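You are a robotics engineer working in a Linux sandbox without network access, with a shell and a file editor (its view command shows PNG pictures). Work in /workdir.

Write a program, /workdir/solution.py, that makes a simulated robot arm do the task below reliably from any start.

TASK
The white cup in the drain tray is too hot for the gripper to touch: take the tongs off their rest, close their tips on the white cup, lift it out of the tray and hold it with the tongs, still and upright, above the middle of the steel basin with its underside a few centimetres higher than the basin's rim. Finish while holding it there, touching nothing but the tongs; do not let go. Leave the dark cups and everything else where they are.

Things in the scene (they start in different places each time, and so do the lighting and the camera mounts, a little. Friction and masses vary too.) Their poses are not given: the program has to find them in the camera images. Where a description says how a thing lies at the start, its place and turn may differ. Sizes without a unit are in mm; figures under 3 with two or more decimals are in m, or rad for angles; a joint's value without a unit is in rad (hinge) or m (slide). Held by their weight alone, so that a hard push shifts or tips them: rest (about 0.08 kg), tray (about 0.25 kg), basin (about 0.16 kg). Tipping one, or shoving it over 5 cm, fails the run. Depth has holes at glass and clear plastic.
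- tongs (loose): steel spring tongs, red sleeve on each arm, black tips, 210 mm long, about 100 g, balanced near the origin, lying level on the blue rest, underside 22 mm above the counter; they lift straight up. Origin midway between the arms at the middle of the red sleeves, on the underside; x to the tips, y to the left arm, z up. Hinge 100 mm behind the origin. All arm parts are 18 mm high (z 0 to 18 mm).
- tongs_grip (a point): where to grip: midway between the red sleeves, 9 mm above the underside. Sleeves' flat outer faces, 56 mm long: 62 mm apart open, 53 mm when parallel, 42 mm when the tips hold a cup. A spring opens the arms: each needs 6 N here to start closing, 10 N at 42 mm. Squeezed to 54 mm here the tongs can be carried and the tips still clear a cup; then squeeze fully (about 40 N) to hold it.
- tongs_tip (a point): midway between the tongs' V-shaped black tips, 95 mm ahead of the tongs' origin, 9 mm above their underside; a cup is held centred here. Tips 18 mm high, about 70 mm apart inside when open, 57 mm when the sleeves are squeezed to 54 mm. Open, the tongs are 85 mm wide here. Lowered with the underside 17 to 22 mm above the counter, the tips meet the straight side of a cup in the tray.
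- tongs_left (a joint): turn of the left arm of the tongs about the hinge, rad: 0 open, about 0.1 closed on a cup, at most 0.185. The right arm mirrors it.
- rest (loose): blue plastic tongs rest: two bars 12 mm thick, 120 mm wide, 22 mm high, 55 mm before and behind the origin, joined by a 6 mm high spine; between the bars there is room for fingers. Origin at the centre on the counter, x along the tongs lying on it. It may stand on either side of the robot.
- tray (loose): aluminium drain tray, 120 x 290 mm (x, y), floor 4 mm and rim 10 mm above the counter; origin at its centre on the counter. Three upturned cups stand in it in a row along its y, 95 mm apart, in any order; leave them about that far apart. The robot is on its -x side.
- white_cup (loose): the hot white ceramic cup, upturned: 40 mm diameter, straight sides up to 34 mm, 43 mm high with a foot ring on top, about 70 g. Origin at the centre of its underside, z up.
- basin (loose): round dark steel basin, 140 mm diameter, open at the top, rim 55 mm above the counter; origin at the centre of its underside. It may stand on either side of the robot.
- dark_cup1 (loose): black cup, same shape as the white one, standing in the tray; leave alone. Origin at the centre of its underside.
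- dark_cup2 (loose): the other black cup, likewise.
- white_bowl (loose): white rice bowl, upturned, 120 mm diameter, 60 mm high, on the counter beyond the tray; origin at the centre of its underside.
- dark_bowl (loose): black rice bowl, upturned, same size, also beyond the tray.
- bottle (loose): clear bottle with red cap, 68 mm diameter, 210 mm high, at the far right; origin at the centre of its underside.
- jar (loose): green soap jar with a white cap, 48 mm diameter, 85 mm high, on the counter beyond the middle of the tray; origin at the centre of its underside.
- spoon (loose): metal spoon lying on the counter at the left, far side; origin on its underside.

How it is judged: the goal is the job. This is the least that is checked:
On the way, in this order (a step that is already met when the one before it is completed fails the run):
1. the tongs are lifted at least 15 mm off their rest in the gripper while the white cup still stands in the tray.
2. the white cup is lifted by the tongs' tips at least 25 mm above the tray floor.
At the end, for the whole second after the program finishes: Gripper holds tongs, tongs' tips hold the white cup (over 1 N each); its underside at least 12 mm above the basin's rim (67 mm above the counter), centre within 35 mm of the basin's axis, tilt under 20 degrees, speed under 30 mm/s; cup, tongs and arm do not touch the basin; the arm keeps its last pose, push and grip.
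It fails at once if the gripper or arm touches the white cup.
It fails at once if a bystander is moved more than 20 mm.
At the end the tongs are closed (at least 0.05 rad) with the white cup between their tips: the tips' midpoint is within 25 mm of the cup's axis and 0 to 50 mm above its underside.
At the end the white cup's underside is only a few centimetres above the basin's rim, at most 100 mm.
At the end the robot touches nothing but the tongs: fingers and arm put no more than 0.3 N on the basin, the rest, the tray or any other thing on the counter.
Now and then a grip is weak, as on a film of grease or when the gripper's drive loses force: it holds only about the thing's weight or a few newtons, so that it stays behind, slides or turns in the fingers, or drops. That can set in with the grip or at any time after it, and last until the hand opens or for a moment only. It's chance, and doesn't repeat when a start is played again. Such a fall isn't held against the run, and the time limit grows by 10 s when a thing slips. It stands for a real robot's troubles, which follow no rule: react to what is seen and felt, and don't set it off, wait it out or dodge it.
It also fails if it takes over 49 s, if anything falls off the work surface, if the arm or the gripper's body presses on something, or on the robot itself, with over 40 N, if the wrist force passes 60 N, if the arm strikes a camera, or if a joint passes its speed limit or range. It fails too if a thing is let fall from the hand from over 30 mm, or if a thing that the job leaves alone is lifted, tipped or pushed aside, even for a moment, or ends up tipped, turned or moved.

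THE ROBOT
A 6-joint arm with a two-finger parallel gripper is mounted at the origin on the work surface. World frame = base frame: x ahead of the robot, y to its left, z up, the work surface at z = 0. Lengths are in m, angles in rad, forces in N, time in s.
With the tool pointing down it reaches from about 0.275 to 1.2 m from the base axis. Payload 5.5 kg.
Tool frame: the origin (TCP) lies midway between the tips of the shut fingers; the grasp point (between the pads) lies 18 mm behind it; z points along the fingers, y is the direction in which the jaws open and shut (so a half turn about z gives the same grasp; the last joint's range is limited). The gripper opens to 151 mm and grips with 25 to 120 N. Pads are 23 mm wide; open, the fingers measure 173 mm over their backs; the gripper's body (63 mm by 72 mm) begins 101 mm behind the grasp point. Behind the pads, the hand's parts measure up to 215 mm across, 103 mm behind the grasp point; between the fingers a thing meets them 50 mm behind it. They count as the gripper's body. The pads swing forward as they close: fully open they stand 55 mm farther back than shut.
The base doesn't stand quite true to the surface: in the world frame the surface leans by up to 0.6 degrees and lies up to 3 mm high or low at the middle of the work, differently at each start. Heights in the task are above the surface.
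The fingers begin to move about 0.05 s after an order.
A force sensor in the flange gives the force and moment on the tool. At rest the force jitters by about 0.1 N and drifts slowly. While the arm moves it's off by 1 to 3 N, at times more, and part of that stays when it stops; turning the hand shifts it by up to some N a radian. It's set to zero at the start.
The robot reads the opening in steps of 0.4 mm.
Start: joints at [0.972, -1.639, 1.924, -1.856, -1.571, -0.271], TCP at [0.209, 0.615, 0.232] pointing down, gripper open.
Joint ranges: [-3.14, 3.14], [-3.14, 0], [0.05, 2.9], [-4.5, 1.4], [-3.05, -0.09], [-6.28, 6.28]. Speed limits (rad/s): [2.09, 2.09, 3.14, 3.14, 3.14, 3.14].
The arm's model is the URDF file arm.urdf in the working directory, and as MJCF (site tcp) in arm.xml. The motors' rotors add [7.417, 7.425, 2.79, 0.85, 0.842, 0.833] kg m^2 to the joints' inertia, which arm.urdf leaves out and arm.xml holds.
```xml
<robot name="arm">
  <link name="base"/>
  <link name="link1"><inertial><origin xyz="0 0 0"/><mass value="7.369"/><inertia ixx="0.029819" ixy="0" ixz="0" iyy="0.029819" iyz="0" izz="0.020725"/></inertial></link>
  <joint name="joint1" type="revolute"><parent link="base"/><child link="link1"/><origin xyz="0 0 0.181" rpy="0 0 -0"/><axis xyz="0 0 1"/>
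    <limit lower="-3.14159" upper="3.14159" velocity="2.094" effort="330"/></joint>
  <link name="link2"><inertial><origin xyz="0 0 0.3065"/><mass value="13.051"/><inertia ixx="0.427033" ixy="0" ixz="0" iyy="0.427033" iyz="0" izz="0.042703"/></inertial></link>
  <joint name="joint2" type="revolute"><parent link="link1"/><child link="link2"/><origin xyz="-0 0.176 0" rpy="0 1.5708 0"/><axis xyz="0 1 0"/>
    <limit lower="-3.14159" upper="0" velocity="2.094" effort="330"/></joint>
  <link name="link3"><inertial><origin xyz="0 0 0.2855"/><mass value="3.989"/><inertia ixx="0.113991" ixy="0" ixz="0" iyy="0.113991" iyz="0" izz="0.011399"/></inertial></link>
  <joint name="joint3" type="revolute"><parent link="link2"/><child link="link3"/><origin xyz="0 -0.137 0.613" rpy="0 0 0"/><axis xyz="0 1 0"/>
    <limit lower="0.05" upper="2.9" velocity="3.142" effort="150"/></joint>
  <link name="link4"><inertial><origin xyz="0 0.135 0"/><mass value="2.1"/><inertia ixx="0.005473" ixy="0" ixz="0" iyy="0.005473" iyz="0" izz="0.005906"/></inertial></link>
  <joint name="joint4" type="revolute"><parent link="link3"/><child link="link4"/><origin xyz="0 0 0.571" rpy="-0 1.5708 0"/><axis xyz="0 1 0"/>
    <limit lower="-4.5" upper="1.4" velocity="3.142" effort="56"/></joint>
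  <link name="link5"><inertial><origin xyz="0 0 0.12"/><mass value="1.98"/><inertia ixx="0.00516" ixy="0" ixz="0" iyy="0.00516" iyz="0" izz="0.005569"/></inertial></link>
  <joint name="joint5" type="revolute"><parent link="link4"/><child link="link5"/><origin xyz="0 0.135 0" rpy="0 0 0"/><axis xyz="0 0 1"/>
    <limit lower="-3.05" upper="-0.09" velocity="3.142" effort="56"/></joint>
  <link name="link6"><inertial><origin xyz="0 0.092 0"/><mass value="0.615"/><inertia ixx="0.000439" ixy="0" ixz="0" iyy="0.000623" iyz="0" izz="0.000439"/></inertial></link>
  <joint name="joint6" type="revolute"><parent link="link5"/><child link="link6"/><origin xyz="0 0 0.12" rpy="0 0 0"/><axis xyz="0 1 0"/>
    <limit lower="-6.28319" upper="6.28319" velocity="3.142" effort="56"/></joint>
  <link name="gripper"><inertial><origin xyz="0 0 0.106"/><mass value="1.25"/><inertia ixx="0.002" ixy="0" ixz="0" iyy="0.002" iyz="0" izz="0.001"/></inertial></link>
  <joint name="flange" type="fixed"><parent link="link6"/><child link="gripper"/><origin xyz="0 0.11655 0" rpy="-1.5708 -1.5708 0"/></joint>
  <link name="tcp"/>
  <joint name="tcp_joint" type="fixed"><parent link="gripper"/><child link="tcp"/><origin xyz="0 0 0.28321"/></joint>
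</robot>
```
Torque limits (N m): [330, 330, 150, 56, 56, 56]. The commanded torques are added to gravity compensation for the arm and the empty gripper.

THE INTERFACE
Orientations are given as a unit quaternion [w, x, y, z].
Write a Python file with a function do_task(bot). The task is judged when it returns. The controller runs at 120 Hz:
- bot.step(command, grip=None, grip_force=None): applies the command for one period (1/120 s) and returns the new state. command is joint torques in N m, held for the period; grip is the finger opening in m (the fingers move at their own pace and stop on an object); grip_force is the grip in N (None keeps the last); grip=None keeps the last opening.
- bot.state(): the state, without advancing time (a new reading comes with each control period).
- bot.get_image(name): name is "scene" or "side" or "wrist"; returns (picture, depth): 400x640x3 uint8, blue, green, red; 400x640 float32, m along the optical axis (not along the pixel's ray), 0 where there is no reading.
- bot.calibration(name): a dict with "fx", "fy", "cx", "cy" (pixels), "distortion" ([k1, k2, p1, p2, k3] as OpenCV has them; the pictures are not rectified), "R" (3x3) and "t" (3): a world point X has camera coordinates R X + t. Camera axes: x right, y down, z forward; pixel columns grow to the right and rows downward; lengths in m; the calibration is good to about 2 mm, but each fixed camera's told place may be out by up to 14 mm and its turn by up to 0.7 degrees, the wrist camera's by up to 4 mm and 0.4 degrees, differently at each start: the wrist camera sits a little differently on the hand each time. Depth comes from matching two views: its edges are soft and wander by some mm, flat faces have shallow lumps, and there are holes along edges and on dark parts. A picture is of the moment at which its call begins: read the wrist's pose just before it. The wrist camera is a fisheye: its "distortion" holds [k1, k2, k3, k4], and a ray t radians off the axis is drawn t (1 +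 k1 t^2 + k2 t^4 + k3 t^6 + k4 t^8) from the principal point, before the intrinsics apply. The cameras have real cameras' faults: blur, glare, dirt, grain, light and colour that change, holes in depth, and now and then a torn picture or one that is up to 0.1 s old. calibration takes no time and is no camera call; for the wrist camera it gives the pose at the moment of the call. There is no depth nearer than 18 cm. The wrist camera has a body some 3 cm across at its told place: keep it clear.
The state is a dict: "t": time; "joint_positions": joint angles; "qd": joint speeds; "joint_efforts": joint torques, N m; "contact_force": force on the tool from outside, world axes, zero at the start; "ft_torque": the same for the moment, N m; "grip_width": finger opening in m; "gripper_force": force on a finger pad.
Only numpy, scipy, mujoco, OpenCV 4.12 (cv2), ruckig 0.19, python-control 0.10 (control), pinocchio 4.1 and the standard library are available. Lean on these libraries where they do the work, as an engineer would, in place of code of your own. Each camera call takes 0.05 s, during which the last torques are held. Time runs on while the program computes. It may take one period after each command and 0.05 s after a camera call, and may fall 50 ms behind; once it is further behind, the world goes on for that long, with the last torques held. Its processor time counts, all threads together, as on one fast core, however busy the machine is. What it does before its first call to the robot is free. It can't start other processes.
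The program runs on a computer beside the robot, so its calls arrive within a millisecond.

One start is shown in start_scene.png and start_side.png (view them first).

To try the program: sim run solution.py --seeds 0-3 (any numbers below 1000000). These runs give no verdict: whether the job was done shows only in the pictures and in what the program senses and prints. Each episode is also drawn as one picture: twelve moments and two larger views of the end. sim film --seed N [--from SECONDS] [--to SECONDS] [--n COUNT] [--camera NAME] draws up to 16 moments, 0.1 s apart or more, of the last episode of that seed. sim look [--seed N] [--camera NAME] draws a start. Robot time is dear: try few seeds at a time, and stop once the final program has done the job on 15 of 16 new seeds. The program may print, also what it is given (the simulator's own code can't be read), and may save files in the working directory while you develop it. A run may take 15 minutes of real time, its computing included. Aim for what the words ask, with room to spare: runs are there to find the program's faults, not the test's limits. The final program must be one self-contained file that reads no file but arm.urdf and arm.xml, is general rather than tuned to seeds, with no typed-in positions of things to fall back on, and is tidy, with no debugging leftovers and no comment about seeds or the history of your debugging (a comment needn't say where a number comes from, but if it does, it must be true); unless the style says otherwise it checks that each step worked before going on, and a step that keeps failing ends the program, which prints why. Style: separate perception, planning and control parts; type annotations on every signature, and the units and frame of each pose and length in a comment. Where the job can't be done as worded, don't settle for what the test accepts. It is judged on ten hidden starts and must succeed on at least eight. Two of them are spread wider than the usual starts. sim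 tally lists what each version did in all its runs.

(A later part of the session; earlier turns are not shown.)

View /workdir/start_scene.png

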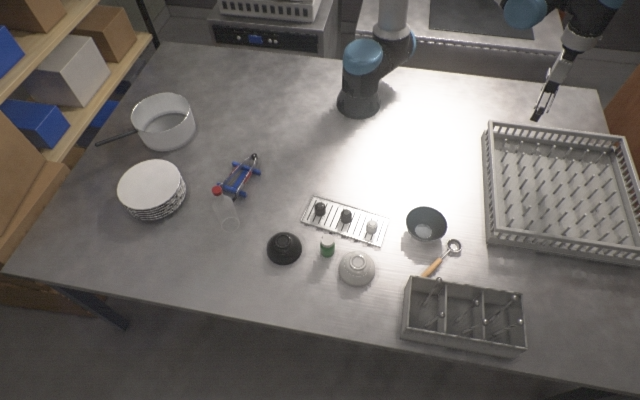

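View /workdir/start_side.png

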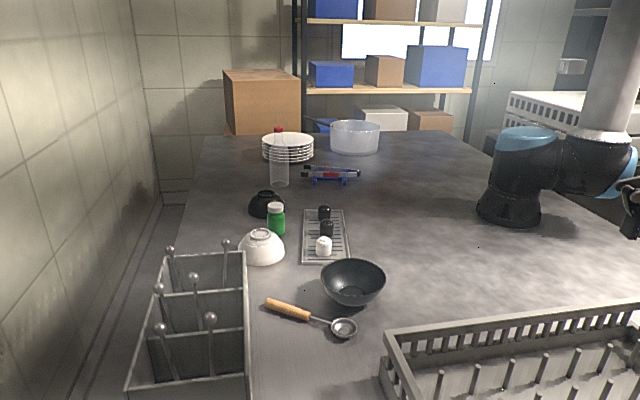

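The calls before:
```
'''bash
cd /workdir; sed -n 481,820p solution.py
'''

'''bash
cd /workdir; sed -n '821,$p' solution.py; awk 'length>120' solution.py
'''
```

```text
        self.bot, self.arm = bot, arm
        self.rays = {name: pixel_rays(bot.calibration(name), name == "wrist") for name in ("scene", "wrist")}
        self.mount = arm.measured_pose().inverse() * self.told_pose("wrist")  # wrist camera in the hand frame

    def told_pose(self, name: str) -> Pose:
        """World pose (m) of a camera according to its calibration."""
        calibration = self.bot.calibration(name)
        return Pose(np.asarray(calibration["R"], float), np.asarray(calibration["t"], float)).inverse()

    def shoot(self, name: str) -> tuple[Array, Array]:
        """Picture and depth (m), each the median of three frames, which outvotes a torn or stale one."""
        frames = []
        for _ in range(3):
            self.arm.steady()
            frames.append(self.bot.get_image(name))
        self.arm.steady()
        picture, depth = (np.maximum(np.minimum(a, b), np.minimum(np.maximum(a, b), c)) for a, b, c in zip(*frames))
        return picture, depth

    def camera_points(self, name: str, depth: Array) -> Array:
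        """Points (m, camera frame) of those pixels of a depth picture (m) that have a reading."""
        valid = depth > 0
        return self.rays[name][valid] * depth[valid, None]

    def scene_view(self) -> View:
        """The whole counter, from the fixed camera."""
        picture, depth = self.shoot("scene")
        return View(self.told_pose("scene"), self.camera_points("scene", depth), picture[depth > 0], noise=0.003)

    def wrist_view(self) -> View:
        """What lies under the empty hand, less the fingers and the stray readings along their edges."""
        picture, depth = self.shoot("wrist")
        x, y, z = transform(self.mount, self.camera_points("wrist", depth)).T
        fingers = np.zeros(depth.shape, np.uint8)
        fingers[depth > 0] = (z > 0.0) & (np.abs(x) < 0.05) & (np.abs(y) < 0.12)
        depth[cv2.dilate(fingers, np.ones((41, 61), np.uint8)) > 0] = 0.0
        camera = self.arm.measured_pose() * self.mount
        return View(camera, self.camera_points("wrist", depth), picture[depth > 0], noise=0.001)

    def correct_mount(self, first: View, first_xy: Array, second: View, second_xy: Array) -> Array:
        """Shift the wrist camera sideways on the hand so that two views agree on a point (m, world xy).

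        The hand's heading must differ between the views. Returns the shift (m, camera frame).
        """
        sideways = self.mount.rotation.T[:, :2]
        turn = (first.camera.rotation - second.camera.rotation)[:2] @ sideways
        shift = sideways @ np.linalg.solve(turn, second_xy - first_xy)
        if np.linalg.norm(shift) > 0.015:
            raise StepFailed("two looks at the white cup disagree")
        self.mount = self.mount * Pose(np.eye(3), shift)
        return shift

    def load_points(self, quick: bool = False) -> Array:
        """Points (m, hand frame) ahead of the fingers, where the load is; quick takes just one frame."""
        _, depth = self.bot.get_image("wrist") if quick else self.shoot("wrist")
        points = transform(self.mount, self.camera_points("wrist", depth))
        return points[(points[:, 0] > 0.02) & (np.abs(points[:, 1]) < 0.06)]


def locate_held(points: Array, expected: Pose, width: float) -> Pose | None:
    """Pose of the tongs held near expected at width m, among points; all in m, hand frame. None if not there."""
    leeway = np.array([0.0002, 0.002, 0.005, 0.0002, 0.05, 0.01])
    pose, support = fit_tongs(points, raised(expected, -DEPTH_SAG), width, leeway)
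    return raised(pose, DEPTH_SAG) if support >= 0.15 else None


def arms_in_place(points: Array, expected: Pose, width: float) -> bool:
    """Whether points show the front of the arms of tongs at expected and width m; all in m, hand frame."""
    return len(arm_tops(points[points[:, 0] > 0.055], raised(expected, -DEPTH_SAG), width, 0.003)) > 200


def cup_in_tips(points: Array, tongs: Pose) -> bool:
    """Whether the cup blocks the view down between the tips; points and tongs in m, hand frame."""
    local = transform(tongs.inverse(), points)
    between = np.linalg.norm(local[:, :2] - TONGS_TIP, axis=1) < CUP_RADIUS / 2
    return np.count_nonzero(between & (local[:, 2] < TONGS_HEIGHT)) < 60


# -------------------------------------------------------------------- planning
# A "stance" is where level tongs are: [x, y (m, world), height of their underside (m), heading (rad)].
# A "body" is an (n, 3) array of points (m, tongs frame) on the underside of all that moves with them.

def body_points(width: float, cup_drop: float | None = None) -> Array:
    """The body of hand and tongs at a sleeve width of width m, with a cup hanging cup_drop m below them."""
    def slab(x: tuple[float, float], half_y: float, z: float) -> Array:
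        xs = np.linspace(*x, int((x[1] - x[0]) / 0.02) + 2)
        ys = np.linspace(-half_y, half_y, int(half_y / 0.01) + 2)
        return np.array([[a, b, z] for a in xs for b in ys])

    arms = tongs_outline(width, 0.015)
    parts = [np.column_stack([arms, np.zeros(len(arms))]),
             slab((-0.010, 0.010), width / 2 + 0.009, -FINGERTIP_DROP - 0.003),  # pads
             slab((-0.018, 0.018), width / 2 + 0.035, 0.030),  # finger links
             slab((-0.035, 0.120), 0.035, 0.110)]  # gripper body and camera
    if cup_drop is not None:
        parts.append([np.r_[TONGS_TIP + CUP_RADIUS * direction(a), -cup_drop] for a in np.arange(8) * np.pi / 4])
    return np.vstack(parts)


class Terrain:
    """Height (m) of the things on the counter in each map cell; 0 where it is bare."""

    def __init__(self, scene: View, shift: Array) -> None:
        """Start from the scene camera's view, moved by shift (m, world xy) to agree with the wrist camera."""
        self.tops = np.zeros(MAP_SHAPE, np.float32)
        low = scene.heights < BOTTLE_HEIGHT
        np.maximum.at(self.tops, cell_of(scene.points[low, :2] + shift), scene.heights[low].astype(np.float32))
        self.tops[self.tops < 0.018] = 0.0
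        self.bottles = [spot + shift for spot in bottle_spots(scene)]
        self.off_nadir = np.full(MAP_SHAPE, np.inf)  # m, how far aside the wrist camera was that saw the cell

    def add(self, view: View) -> None:
        """Take over the cells that a wrist view shows about as steeply as any before it.

        Slanting views see under rims and smear the things' edges.
        """
        tops = np.zeros(MAP_SHAPE, np.float32)
        things = view.heights > 0.008
        np.maximum.at(tops, cell_of(view.points[things, :2]), view.heights[things].astype(np.float32))
        off_nadir = distances_from(view.camera.translation)
        better = view.seen & (off_nadir < self.off_nadir + 0.02)
        self.tops[better], self.off_nadir[better] = tops[better], off_nadir[better]

    def forget_tongs(self, pose: Pose) -> None:
        """Clear the cells of the open tongs at a world pose (m)."""
        mask = np.zeros(MAP_SHAPE, np.uint8)
        mask[cell_of(place(tongs_outline(SLEEVES_OPEN, 0.002), pose.translation[:2], heading_of(pose)))] = 1
        hinge = place(TONGS_HINGE[None], pose.translation[:2], heading_of(pose))[0]
        self.tops[(cv2.dilate(mask, ring(0.0, 0.0125)) > 0) | (distances_from(hinge) < 0.028)] = 0.0

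    def forget_cup(self, xy: Array) -> None:
        """Clear the cells of the cup at world xy (m)."""
        self.tops[distances_from(xy) < CUP_RADIUS + 0.012] = 0.0

    def grown(self, margin: float, cup_zone: tuple[Array, float] | None = None) -> Array:
        """The heights with every thing widened by margin m; cup_zone (world xy, radius; m) may hold the cup."""
        tops = self.tops.copy()
        for bottle in self.bottles:
            tops[distances_from(bottle) < BOTTLE_RADIUS + 0.012] = BOTTLE_HEIGHT
        if cup_zone is not None:
            zone = distances_from(cup_zone[0]) < cup_zone[1]
            tops[zone] = np.maximum(tops[zone], CUP_HEIGHT + TRAY_FLOOR)
        return cv2.dilate(tops, ring(0.0, margin))


def lowest_lift(tops: Array, body: Array, xy: Array, heading: Array | float) -> Array:
    """Height (m) of the tongs' underside at which the body would meet a thing; -1 over bare counter.

    xy (..., 2) is in m, world frame, and heading in rad.
    """
    under = tops[cell_of(place(body.astype(np.float32), np.float32(xy), np.float32(heading)))]
    return np.where(under > 0, under - body[:, 2].astype(np.float32), -1.0).max(axis=-1)


def plan_tip_stance(terrain: Terrain, body: Array, tip: Array, lift: float, preferred: float) -> Array:
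    """A free stance at lift m with the tips on world xy tip (m), heading nearest to preferred rad."""
    headings = preferred + np.radians(sorted(np.arange(-120, 121, 3), key=abs))
    origins = tip - TONGS_TIP[0] * direction(headings).T
    for margin, turn in ((0.017, 0.2), (0.013, 0.3), (0.009, 0.5), (0.013, 2.1), (0.009, 2.1), (0.005, 2.1)):
        free = lowest_lift(terrain.grown(margin), body, origins, headings) < lift - 0.001
        free &= (np.abs(headings - preferred) <= turn) & (np.linalg.norm(origins, axis=1) > MIN_REACH)
        if free.any():
            return np.r_[origins[free.argmax()], lift, headings[free.argmax()]]
    raise StepFailed("there is no room for the tongs")


def plan_parking(tops: Array, body: Array, stance: Array) -> Array:
    """World xy (m) of the bare place nearest to a stance on which its body can be set down."""
    steps = np.arange(-0.25, 0.251, 0.0125)
    places = stance[:2] + np.stack(np.meshgrid(steps, steps), -1).reshape(-1, 2)
    places = places[(lowest_lift(tops, body, places, stance[3]) < 0) & (np.linalg.norm(places, axis=1) > MIN_REACH)]
    if not len(places):
        raise StepFailed("there is no room to set the tongs down")
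    return places[np.linalg.norm(places - stance[:2], axis=1).argmin()]


def plan_carry(tops: Array, body: Array, start: Array, goal: Array, cruise: float) -> Array:
    """Stances along a smooth way from start to goal, at cruise m or higher.

    Of many Bezier curves it takes one that is short, low and over bare counter, where a
    slipping load does least harm, and then rises over whatever is in the way.
    """
    goal = np.r_[goal[:3], start[3] + (goal[3] - start[3] + np.pi) % (2 * np.pi) - np.pi]

    def curves(handles: Array, count: int) -> tuple[Array, Array, Array, Array]:
        u = np.linspace(0, 1, count)[:, None]
        xy = ((1 - u) ** 3 * start[:2] + 3 * u * (1 - u) ** 2 * (start[:2] + handles[:, None, 0])
              + 3 * u ** 2 * (1 - u) * (goal[:2] + handles[:, None, 1]) + u ** 3 * goal[:2])
        along = np.linalg.norm(np.diff(xy, axis=1, prepend=xy[:, :1]), axis=2).cumsum(axis=1)
        share = (along + 1e-6 * u.T) / (along[:, -1:] + 1e-6)
        heading = start[3] + (goal[3] - start[3]) * share ** 2 * (3 - 2 * share)
        return xy, along, heading, lowest_lift(tops, body, xy, heading)

    offsets = [np.zeros(2)] + [size * direction(start[3] + k * np.pi / 4) for size in (0.1, 0.22) for k in range(2, 7)]
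    handles = np.array([(first, second) for first in offsets for second in offsets])
    xy, along, _, floor = curves(handles, 40)
    penalty = (1.0 + 2.0 * (floor > 0) + 120.0 * np.maximum(floor + CARRY_GAP - cruise, 0.0)
               + 1000.0 * np.maximum(MIN_REACH + 0.02 - np.linalg.norm(xy, axis=2), 0.0))
    cost = (np.diff(along, axis=1) * penalty[:, 1:]).sum(axis=1)
    xy, along, heading, floor = (value[0] for value in curves(handles[[cost.argmin()]], 200))

    need = np.maximum(floor + CARRY_GAP, cruise)
    need[0], need[-1] = max(need[0], start[2]), max(need[-1], goal[2])
    lift = (need - CARRY_SLOPE * np.maximum(np.abs(along[:, None] - along) - 0.008, 0.0)).max(axis=1)
    scale = np.array([1.0, 1.0, 1.0, TONGS_TIP[0]])
    way = resample(np.vstack([start, np.column_stack([xy, lift, heading]), goal]) * scale, 0.005) / scale
    return round_off(way, 2.0)


# --------------------------------------------------------------------- control

PERIOD = 1 / 120  # s
ROTOR_INERTIA = np.array([7.417, 7.425, 2.79, 0.85, 0.842, 0.833])  # kg m^2
STIFFNESS, DAMPING, INTEGRAL = 480.0, 36.0, 2000.0  # joint acceleration per error: 1/s^2, 1/s, 1/s^3
TURN_SPEED = 1.5  # rad/s, of the hand
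BEND_ACCELERATION = 0.8  # m/s^2, sideways on a curve
FEEL_SPEED = 0.02  # m/s, towards an expected contact
BUMP_FORCE = 20.0  # N, stops any move
CAMERA_PAUSE = 0.05 + PERIOD  # s for which a torque stays on when a picture follows it
GLANCE_INTERVAL = 0.25  # s between looks at the load on the move
TOOL_TO_HAND = Pose(np.diag([1.0, -1.0, -1.0]), np.zeros(3))


class Arm:
    """Computed-torque control of the arm along paths of hand poses."""

    def __init__(self, bot: Any, model: pin.Model) -> None:
        self.bot, self.model, self.data = bot, model, model.createData()
        self.tcp = model.getFrameId("tcp")
        self.q = np.array(bot.state()["joint_positions"])  # rad, the reference
        self.integral = np.zeros(6)  # rad s
        self.mean_feedback = np.zeros(6)  # rad/s^2, recent
        self.grip = float(bot.state()["grip_width"])  # m, as ordered

    def forward(self, q: Array) -> Pose:
        """World pose (m) of the hand at joint angles q (rad)."""
        pin.forwardKinematics(self.model, self.data, q)
        return pin.updateFramePlacement(self.model, self.data, self.tcp) * TOOL_TO_HAND

    def inverse(self, pose: Pose, q: Array) -> Array:
        """Joint angles (rad) near q that put the hand at a world pose (m)."""
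        for _ in range(30):
            now = self.forward(q)
            error = np.r_[pose.translation - now.translation, pin.log3(pose.rotation @ now.rotation.T)]
            if np.abs(error).max() < 1e-7:
                if np.all(q > self.model.lowerPositionLimit + 0.03) and np.all(q < self.model.upperPositionLimit - 0.03):
                    return q
                break
            jacobian = pin.computeFrameJacobian(self.model, self.data, q, self.tcp, pin.LOCAL_WORLD_ALIGNED)
            q = q + np.linalg.solve(jacobian, error)
        raise StepFailed(f"the hand cannot reach {pose.translation.round(3)}")

    def pose(self) -> Pose:
        """World pose (m) that the hand is told to have."""
        return self.forward(self.q)

    def measured_pose(self) -> Pose:
        """World pose (m) that the hand has."""
        return self.forward(np.array(self.bot.state()["joint_positions"]))

    def track(self, velocity: Array | float = 0.0, acceleration: Array | float = 0.0, coast: bool = False) -> dict:
        """One period of following the reference, which moves at velocity rad/s and acceleration rad/s^2.

        With coast the feedback is its recent mean, so that the torque is safe to leave on for a while.
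        """
        state = self.bot.state()
        q = np.array(state["joint_positions"])
        self.integral = np.clip(self.integral + (self.q - q) * PERIOD, -5e-4, 5e-4)
        feedback = STIFFNESS * (self.q - q) + DAMPING * (velocity - np.array(state["qd"])) + INTEGRAL * self.integral
        self.mean_feedback += 0.05 * (feedback - self.mean_feedback)
        wanted = acceleration + (self.mean_feedback if coast else feedback)
        return self.bot.step(pin.rnea(self.model, self.data, q, np.zeros(6) + velocity, wanted), self.grip, GRIP_FORCE)

    def wait(self, duration: float) -> Array:
        """Hold still for duration s; returns the mean force on the tool (N, world) of its second half."""
        forces = [self.track()["contact_force"] for _ in range(round(duration / PERIOD))]
        return np.mean(forces[len(forces) // 2:], axis=0)

    def steady(self) -> None:
        """Come to rest on torques that are safe to leave on while the program looks or thinks."""
        self.wait(4 * PERIOD)
        self.track(coast=True)

    def timed_path(self, poses: list[Pose], speed: float) -> CubicSpline:
        """Joint angles (rad) through world poses (m) against the time (s) they take at full pace."""
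        knots = [self.q]
        for pose in poses[1:]:
            knots.append(self.inverse(pose, knots[-1]))
        points = np.array([pose.translation for pose in poses])
        turns = [np.linalg.norm(pin.log3(a.rotation.T @ b.rotation)) for a, b in zip(poses, poses[1:])]
        bends = np.pad(np.linalg.norm(np.diff(points, 2, axis=0), axis=1), (1, 0))
        times = np.max([np.linalg.norm(np.diff(points, axis=0), axis=1) / speed,
                        np.array(turns) / TURN_SPEED,
                        np.sqrt(bends / BEND_ACCELERATION),
                        (np.abs(np.diff(knots, axis=0)) / (0.7 * self.model.velocityLimit)).max(axis=1),
                        np.full(len(turns), 1e-3)], axis=0)
        times = ndimage.gaussian_filter1d(ndimage.maximum_filter1d(times, 7), 2.0, mode="nearest")
        ticks = np.linspace(0.0, times.sum(), int(times.sum() / 0.02) + 4)
        angles = CubicSpline(np.r_[0.0, times.cumsum()], knots)(ticks)
        return CubicSpline(ticks, round_off(angles, 2.5))

    def follow(self, poses: list[Pose], speed: float, grip: float | None = None, max_force: float = BUMP_FORCE,
               feels_well: Callable[[], bool] | None = None, looks_well: Callable[[], bool] | None = None) -> bool:
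        """Move through world poses (m), the first being the present one, at up to speed m/s.

        The opening changes to grip m on the way. The arm brakes, and the result is False, if the
        force on the tool changes by max_force N, if feels_well (asked every period) says no, or if
        looks_well (which takes a picture, and is asked now and then) says no twice running.
        """
        path = self.timed_path(poses, speed)
        length, first_grip = path.x[-1], self.grip
        pace, progress = ruckig.InputParameter(1), ruckig.Trajectory(1)
        pace.current_position, pace.target_position = [0.0], [length]
        ramp = max(speed / 1.5, 0.2)  # s
        pace.max_velocity, pace.max_acceleration, pace.max_jerk = [1.0], [1 / ramp], [8 / ramp]
        ruckig.Ruckig(1).calculate(pace, progress)

        def reference(elapsed: float) -> tuple[float, Array]:
            (at,), (rate,), _ = progress.at_time(min(elapsed, progress.duration))
            return (at, path(at, 1) * rate) if at < length else (length, np.zeros(6))

        force = resting_force = self.wait(4 * PERIOD)
        began, on_course, next_glance, bad_glances = self.bot.state()["t"], True, GLANCE_INTERVAL / 2, 0
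        while (elapsed := self.bot.state()["t"] - began) < progress.duration:
            glance = looks_well is not None and on_course and next_glance < elapsed < progress.duration - 0.1
            hold = CAMERA_PAUSE if glance else PERIOD
            at, velocity = reference(elapsed)
            self.q = path(at)
            if grip is not None:
                self.grip = first_grip + (grip - first_grip) * at / length
            state = self.track(velocity, (reference(elapsed + hold)[1] - velocity) / hold, coast=glance)
            force = force + 0.35 * (state["contact_force"] - force)
            if glance:
                bad_glances = 0 if looks_well() else bad_glances + 1
                next_glance = elapsed + (1.5 * CAMERA_PAUSE if bad_glances else GLANCE_INTERVAL)
            if on_course and (np.linalg.norm(force - resting_force) > max_force or bad_glances > 1
                              or (feels_well is not None and not feels_well())):
                now = self.bot.state()["t"]
                pace.current_position, pace.current_velocity, pace.current_acceleration = progress.at_time(now - began)
                pace.control_interface = ruckig.ControlInterface.Velocity
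```

```text
                braking = 2.0 / max(speed, 0.05)  # 1/s
                pace.max_acceleration, pace.max_jerk = [braking], [25 * braking]
                ruckig.Ruckig(1).calculate(pace, progress)
                began, on_course = now, False
        self.q = path(reference(progress.duration)[0])
        if grip is not None and on_course:
            self.grip = grip
        self.steady()
        return on_course

    def line_to(self, goal: Pose) -> list[Pose]:
        """Poses along the straight way from the present pose to a world pose (m)."""
        start = self.pose()
        shift, turn = goal.translation - start.translation, pin.log3(start.rotation.T @ goal.rotation)
        count = 4 + int(np.linalg.norm(shift) / 0.02 + np.linalg.norm(turn) / 0.1)
        return [Pose(start.rotation @ pin.exp3(share * turn), start.translation + share * shift)
                for share in np.linspace(0, 1, count)]

    def move(self, goal: Pose, speed: float, grip: float | None = None) -> None:
        """Go straight to a world pose (m) at up to speed m/s, changing the opening to grip m."""
        if not self.follow(self.line_to(goal), speed, grip):
            raise StepFailed("the hand bumped into something")

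    def feel_down(self, drop: float, max_force: float) -> None:
        """Sink slowly by drop m along the fingers, but on meeting max_force N from below back just clear of the contact."""
        start, resting_force = self.pose(), self.wait(6 * PERIOD)
        for depth in np.linspace(0.0, drop, int(drop / (FEEL_SPEED * PERIOD)) + 2):
            before, self.q = self.q, self.inverse(backed(start, -depth), self.q)
            if self.track((self.q - before) / PERIOD)["contact_force"][2] - resting_force[2] > max_force:
                self.q = self.inverse(raised(self.measured_pose(), 0.001), self.q)
                break
        self.wait(0.1)


def load_model() -> pin.Model:
    """The arm's model with its rotors and without gravity, which the robot compensates itself."""
    model = pin.buildModelFromUrdf("arm.urdf")
    model.armature = ROTOR_INERTIA
    model.gravity.setZero()
    return model


# ------------------------------------------------------------------------ task

class Job:
    """The sequence of steps, their checks, and the way back from a failed one."""

    def __init__(self, bot: Any, arm: Arm, cameras: Cameras) -> None:
        self.bot, self.arm, self.cameras = bot, arm, cameras
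        self.terrain: Terrain
        self.cup: Cup  # the white one
        self.counter: Counter  # as seen around the white cup
        self.dark_cups: list[Array]  # m, world xy
        self.tray_heading: float  # rad, heading square to the row of cups
        self.basin: Array  # m, world xy of its axis and z of its underside
        self.tongs_xy: Array  # m, world: where the tongs were last known to be
        self.tongs_heading = 0.0  # rad, likewise
        self.cup_xy: Array | None = None  # m, world: where the cup was last known to be, if it may have moved
        self.held: Pose | None = None  # tongs in the hand frame at CARRY_WIDTH, while they are gripped
        self.cup_width: float | None = None  # m, the opening while the tips hold the cup
        self.support: float | None = None  # m, height of what the load can be put straight back on

    def look_from_above(self, xy: Array, heading: float, behind: float) -> View:
        """Take a wrist view with the open hand behind m short of world xy (m), at heading rad."""
        spot = xy - behind * direction(heading)
        spot *= max(1.0, MIN_REACH / np.linalg.norm(spot))
        self.arm.move(level_pose(spot, LOOK_Z, heading), FREE_SPEED, WIDE_OPEN)
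        self.arm.wait(0.08)
        view = self.cameras.wrist_view()
        self.arm.steady()
        return view

    def survey_tray(self, rough_rows: list[Array]) -> tuple[View, Array, Cup, Array]:
        """Look closely at likely rows of cups (m, world xy) until one holds the white cup.

        Returns the view, the row, the cup, and how far (m, world xy) the rough row was off.
        """
        for rough, turn in product(rough_rows[:2], (0.0, 0.3)):
            view = self.look_from_above(rough.mean(axis=0), row_normal(rough) + turn, 0.03)
            for row in cup_rows(view)[:3]:
                offset = (row - rough).mean(axis=0)
                if np.linalg.norm(offset) < 0.06 and (cup := pick_white_cup(view, row)):
                    return view, row, cup, offset
        raise StepFailed("the white cup is not found in the tray")

    def survey_basin(self, spots: list[Array]) -> tuple[View, Array]:
        """Look closely at likely places (m, world xy) until one is the basin; returns the view and its world xy (m)."""
        for spot, heading in product(spots, (0.0, 0.5)):
            view = self.look_from_above(spot, heading, 0.04)
            if (xy := measure_basin(view, spot)) is not None:
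                return view, xy
        raise StepFailed("the basin is not found")

    def survey_cup(self, xy: Array, headings: Array) -> tuple[View, Cup]:
        """Look at the cup at world xy (m) with one hand heading (rad) after another until it is measured."""
        for heading in headings:
            view = self.look_from_above(xy, heading, 0.06)
            if cup := measure_cup(view, xy):
                return view, cup
        raise StepFailed("the white cup is not seen a second time")

    def survey(self) -> None:
        """Find the things roughly with the scene camera, then closely with the wrist camera.

        Two looks at the white cup, with the hand turned between them, also give the wrist camera's true place.
        """
        scene = self.cameras.scene_view()
        rest, basins = find_rest(scene), basin_spots(scene)
        tray_view, row, first_cup, offset = self.survey_tray(cup_rows(scene))
        basin_view, basin = self.survey_basin([spot + offset for spot in basins])
        self.tray_heading, self.tongs_xy = row_normal(row), rest + offset
        self.dark_cups = sorted(row, key=lambda spot: np.linalg.norm(spot - first_cup.xy))[1:]
        cup_view, self.cup = self.survey_cup(first_cup.xy, self.tray_heading + np.array([-1.2, -1.5, -1.0]))

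        shift = self.cameras.correct_mount(tray_view, first_cup.xy, cup_view, self.cup.xy)
        self.cup.xy = self.cup.xy + cup_view.correct(shift)
        self.basin = np.r_[basin + basin_view.correct(shift), basin_view.counter.z(basin)]
        self.counter = cup_view.counter
        self.terrain = Terrain(scene, offset + tray_view.correct(shift))
        for view in (basin_view, tray_view, cup_view):
            self.terrain.add(view)

    def find_cup_again(self) -> None:
        """Look for the white cup around where the tongs last had it."""
        for turn, behind in ((0.0, 0.03), (0.6, -0.03), (-0.6, 0.08)):
            view = self.look_from_above(self.cup_xy, self.tongs_heading + turn, behind)
            cups = [cup for cup in find_cups(view)
                    if all(np.linalg.norm(cup.xy - dark) > 0.03 for dark in self.dark_cups)
                    and view.shade(cup.xy, 0.7 * CUP_RADIUS) > 0.5 * view.shade(cup.xy, 0.15)]
            if cups:
                break
        else:
            raise StepFailed("the white cup is no longer seen standing upright")
        self.cup = min(cups, key=lambda cup: np.linalg.norm(cup.xy - self.cup_xy))
        if np.linalg.norm(self.cup.xy - self.basin[:2]) < BASIN_RADIUS - CUP_RADIUS:
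            raise StepFailed("the white cup has fallen into the basin, where level tongs cannot reach it")
        self.counter, self.cup_xy = view.counter, None
        self.terrain.add(view)

    def find_tongs(self) -> Pose:
        """World pose (m) of the tongs, from a look that has them well in the middle."""
        xy, heading = self.tongs_xy, self.tongs_heading
        for _ in range(3):
            view, aim = self.look_from_above(xy, heading, 0.02), xy
            xy, heading = tongs_spot(view, aim)
            tongs = measure_tongs(view, xy, heading)
            if tongs is not None and np.linalg.norm(xy - aim) < 0.03:
                self.tongs_xy, self.tongs_heading = xy, heading
                self.terrain.add(view)
                self.terrain.forget_tongs(tongs)
                self.terrain.forget_cup(self.cup.xy)
                self.support = max(float(tongs.translation[2] - view.counter.z(xy)), 0.0)
                return tongs
        raise StepFailed("the tongs are not in sight")

    def take_tongs(self) -> None:
        """Grip the tongs' sleeves and lift them."""
        tongs = self.find_tongs()
        x, y, _ = tongs.actInv(np.r_[self.cup.xy, self.cup.base])
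        if abs(x) < CUP_RADIUS + 0.030 and abs(y) < CUP_RADIUS + STRADDLE_WIDTH / 2 + 0.035:
            raise StepFailed("the tongs lie too near the hot cup to be gripped")
        tilt = float(np.arccos(min(tongs.rotation[2, 2], 1.0)))
        if tilt > 0.6:
            raise StepFailed("the tongs lie too askew to be gripped")
        grasp = backed(tongs, -FINGERTIP_DROP - pad_swing(STRADDLE_WIDTH))
        above = backed(grasp, (LOOK_Z + 0.02 - grasp.translation[2]) / np.cos(tilt))
        last_bit = 0.014 + 0.05 * tilt  # m, in which a fingertip may meet the counter
        self.arm.move(above, FREE_SPEED, STRADDLE_WIDTH + 0.02)
        self.arm.grip = STRADDLE_WIDTH
        self.arm.move(backed(grasp, last_bit), 0.25)
        self.arm.feel_down(last_bit, 4.0)
        swing = pad_swing(STRADDLE_WIDTH) - pad_swing(CARRY_WIDTH, SPRING_FORCE)
        self.arm.move(backed(self.arm.pose(), swing), 0.015, CARRY_WIDTH)
        self.arm.wait(0.1)
        self.held = self.arm.pose().inverse() * tongs
        if not self.feels_well():
            raise StepFailed("the fingers do not feel the tongs")
        lifted = raised(self.hand_for(self.stance()), TONGS_LIFT + TONGS_TIP[0] * tilt)
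        if tilt > 0.03:  # get clear of what they lean on before levelling them
            self.arm.move(Pose(self.arm.pose().rotation, lifted.translation), 0.1)
        self.arm.move(lifted, 0.1)
        self.check_load("when lifted")

    def width(self) -> float:
        """The opening (m) that the present load should give."""
        return CARRY_WIDTH if self.cup_width is None else self.cup_width

    def body(self) -> Array:
        """The body of the hand and its present load."""
        return body_points(self.width(), None if self.cup_width is None else TIPS_ON_CUP)

    def tongs_in_hand(self) -> Pose:
        """Pose (m, hand frame) that the tongs should have with the present load."""
        if self.cup_width is None:
            return self.held
        return raised(self.held, pad_swing(self.cup_width, GRIP_FORCE) - pad_swing(CARRY_WIDTH, SPRING_FORCE))

    def hand_for(self, stance: Array) -> Pose:
        """World pose (m) of the hand that gives the tongs a stance."""
        z = self.counter.z(stance[:2]) + stance[2]
        return level_pose(stance[:2], z, stance[3]) * self.tongs_in_hand().inverse()

    def stance(self) -> Array:
        """The stance that the tongs should have now."""
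        tongs = self.arm.pose() * self.tongs_in_hand()
        xy = tongs.translation[:2]
        return np.r_[xy, tongs.translation[2] - self.counter.z(xy), heading_of(tongs)]

    def note_load(self) -> None:
        """Remember the load's present place as the place to look for it."""
        stance = self.stance()
        self.tongs_xy, self.tongs_heading = stance[:2], stance[3]
        if self.cup_width is not None:
            self.cup_xy = stance[:2] + TONGS_TIP[0] * direction(stance[3])

    def feels_anything(self) -> bool:
        """Whether the pads press on anything at all."""
        return self.bot.state()["gripper_force"] > 0.5

    def feels_well(self) -> bool:
        """Whether opening and pad force are those of the present load."""
        state = self.bot.state()
        force = SPRING_FORCE if self.cup_width is None else GRIP_FORCE
        return abs(state["grip_width"] - self.width()) < 0.003 and state["gripper_force"] > 0.5 * force

    def looks_well(self) -> bool:
        """Whether a glance shows the tongs in their place in the hand."""
        return arms_in_place(self.cameras.load_points(quick=True), self.tongs_in_hand(), self.width())

    def check_load(self, when: str) -> None:
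        """See and feel that the tongs sit in the hand, and the cup in the tips, as they should."""
        expected, points = self.tongs_in_hand(), self.cameras.load_points()
        seen = locate_held(points, expected, self.width())
        if seen is None or not self.feels_well():
            raise StepFailed(f"the tongs are not properly held {when}")
        tip = np.r_[TONGS_TIP, 0.0]
        if np.any(np.abs(seen.act(tip) - expected.act(tip)) > [0.005, 0.007, 0.0045]):
            raise StepFailed(f"the tongs have shifted in the fingers {when}")
        if self.cup_width is not None and not cup_in_tips(points, seen):
            raise StepFailed(f"the cup is not seen in the tips {when}")

    def move_load(self, poses: list[Pose], speed: float, max_force: float = BUMP_FORCE) -> None:
        """Follow world poses (m) of the hand at up to speed m/s, watching the load."""
        if not self.arm.follow(poses, speed, None, max_force, self.feels_well, self.looks_well):
            raise StepFailed("the load slipped or met something")

    def way_to(self, goal: Array, cruise: float, tops: Array) -> list[Pose]:
        """World poses (m) of the hand that take the load to a stance, at cruise m or higher, over tops."""
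        return [self.hand_for(stance) for stance in plan_carry(tops, self.body(), self.stance(), goal, cruise)]

    def take_cup(self) -> None:
        """Lower the tips around the white cup, squeeze them and lift it."""
        floor = float(self.cup.base - self.counter.z(self.cup.xy))
        in_tray = floor > TRAY_FLOOR / 2
        preferred = self.tray_heading if in_tray else self.stance()[3]
        grasp = plan_tip_stance(self.terrain, self.body(), self.cup.xy, floor + TIPS_ON_CUP, preferred)
        hover = np.r_[grasp[:2], floor + CUP_HEIGHT + CARRY_GAP, grasp[3]]
        self.support = None
        self.move_load(self.way_to(hover, TONGS_CRUISE, self.terrain.grown(CARRY_MARGIN, self.cup_zone())), 0.3)
        self.check_load("above the cup")

        self.cup_xy, self.support = self.cup.xy, TRAY_RIM if in_tray else 0.0
        self.move_load(self.arm.line_to(self.hand_for(grasp)), 0.07, max_force=8.0)
        self.check_load("around the cup")
        swing = pad_swing(CARRY_WIDTH, SPRING_FORCE) - pad_swing(SLEEVES_ON_CUP, GRIP_FORCE)
        self.arm.move(raised(self.arm.pose(), swing), swing / 0.4, SLEEVES_ON_CUP - 0.003)
        self.arm.grip = 0.0
        self.arm.wait(0.2)
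        width = self.bot.state()["grip_width"]
        if abs(width - SLEEVES_ON_CUP) > 0.005:
            raise StepFailed("the tips did not close on the cup")
        self.cup_width = width
        self.move_load(self.arm.line_to(raised(self.arm.pose(), CUP_LIFT)), 0.07)
        self.check_load("with the cup lifted")

    def hold_over_basin(self) -> None:
        """Carry the cup to its place above the basin and see that it is held there."""
        lift = self.basin[2] - self.counter.z(self.basin[:2]) + BASIN_HEIGHT + ABOVE_RIM + TIPS_ON_CUP
        goal = plan_tip_stance(self.terrain, self.body(), self.basin[:2], lift, self.stance()[3])
        self.support = None
        self.move_load(self.way_to(goal, TIPS_ON_CUP + CUP_LIFT, self.terrain.grown(CARRY_MARGIN)), 0.2)
        self.check_load("above the basin")
        self.arm.wait(0.1)

    def cup_zone(self) -> tuple[Array, float] | None:
        """World xy and radius (m) of the disc in which the white cup stands; None while it is in the tips."""
        if self.cup_width is not None:
            return None
        return (self.cup.xy, CUP_RADIUS) if self.cup_xy is None else (self.cup_xy, CUP_RADIUS + 0.035)

    def put_down(self) -> None:
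        """Set down whatever is still in the hand, let go of it and draw the hand up."""
        if self.held is not None:
            self.arm.wait(0.1)
            self.note_load()
            if self.cup_width is None or abs(self.bot.state()["grip_width"] - self.cup_width) > 0.006:
                self.cup_width, self.arm.grip = None, CARRY_WIDTH
            if self.feels_anything():
                self.lower_load()
            self.held = self.cup_width = None
        self.arm.grip = STRADDLE_WIDTH
        self.arm.wait(0.3)
        here = self.arm.pose()
        self.arm.follow(self.arm.line_to(level_pose(here.translation, LOOK_Z + 0.02, heading_of(here))),
                        0.35, max_force=2 * BUMP_FORCE)

    def lower_load(self) -> None:
        """Bring the cup, if any, and then the tongs down on what they came from or on bare counter."""
        if self.support is None:
            stance, tops = self.stance(), self.terrain.grown(0.012, self.cup_zone())
            spot = plan_parking(tops, self.body(), stance)
            if np.linalg.norm(spot - stance[:2]) > 0.005:
                way = self.way_to(np.r_[spot, stance[2:]], min(stance[2], TONGS_CRUISE), tops)
                self.arm.follow(way, 0.2, feels_well=self.feels_anything)
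            self.note_load()
            self.support = 0.0
            if not self.feels_anything():
                return
        if self.cup_width is not None:
            self.sink_to((TRAY_FLOOR if self.support > 0 else 0.0) + TIPS_ON_CUP, 12.0)
            self.arm.move(raised(self.arm.pose(), -0.002), 0.005, CARRY_WIDTH)
            self.cup_width = None
        self.sink_to(self.support, 8.0)

    def sink_to(self, lift: float, max_force: float) -> None:
        """Lower the tongs' underside to a height of lift m, or until that takes max_force N."""
        drop = self.stance()[2] - lift
        if drop > 0.02 and not self.arm.follow(self.arm.line_to(raised(self.arm.pose(), 0.015 - drop)),
                                               0.08, max_force=max_force):
            return
        self.arm.feel_down(max(self.stance()[2] - lift, 0.001), max_force)

    def run(self) -> None:
        """Do the job, starting again from the tongs whenever a step fails."""
        self.survey()
        for tries_left in range(ATTEMPTS - 1, -1, -1):
            if self.cup_xy is not None:
                self.find_cup_again()
            try:
                self.take_tongs()
                self.take_cup()
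                self.hold_over_basin()
                print("Holding the white cup above the basin.")
                return
            except StepFailed as failure:
                self.put_down()
                if not tries_left:
                    raise
                print(f"Trying again: {failure}.")


def do_task(bot: Any) -> None:
    """Entry point."""
    model = load_model()
    arm = Arm(bot, model)
    try:
        Job(bot, arm, Cameras(bot, arm)).run()
    except StepFailed as failure:
        print(f"Giving up: {failure}.")
                if np.all(q > self.model.lowerPositionLimit + 0.03) and np.all(q < self.model.upperPositionLimit - 0.03):
        """Sink slowly by drop m along the fingers, but on meeting max_force N from below back just clear of the contact."""
```

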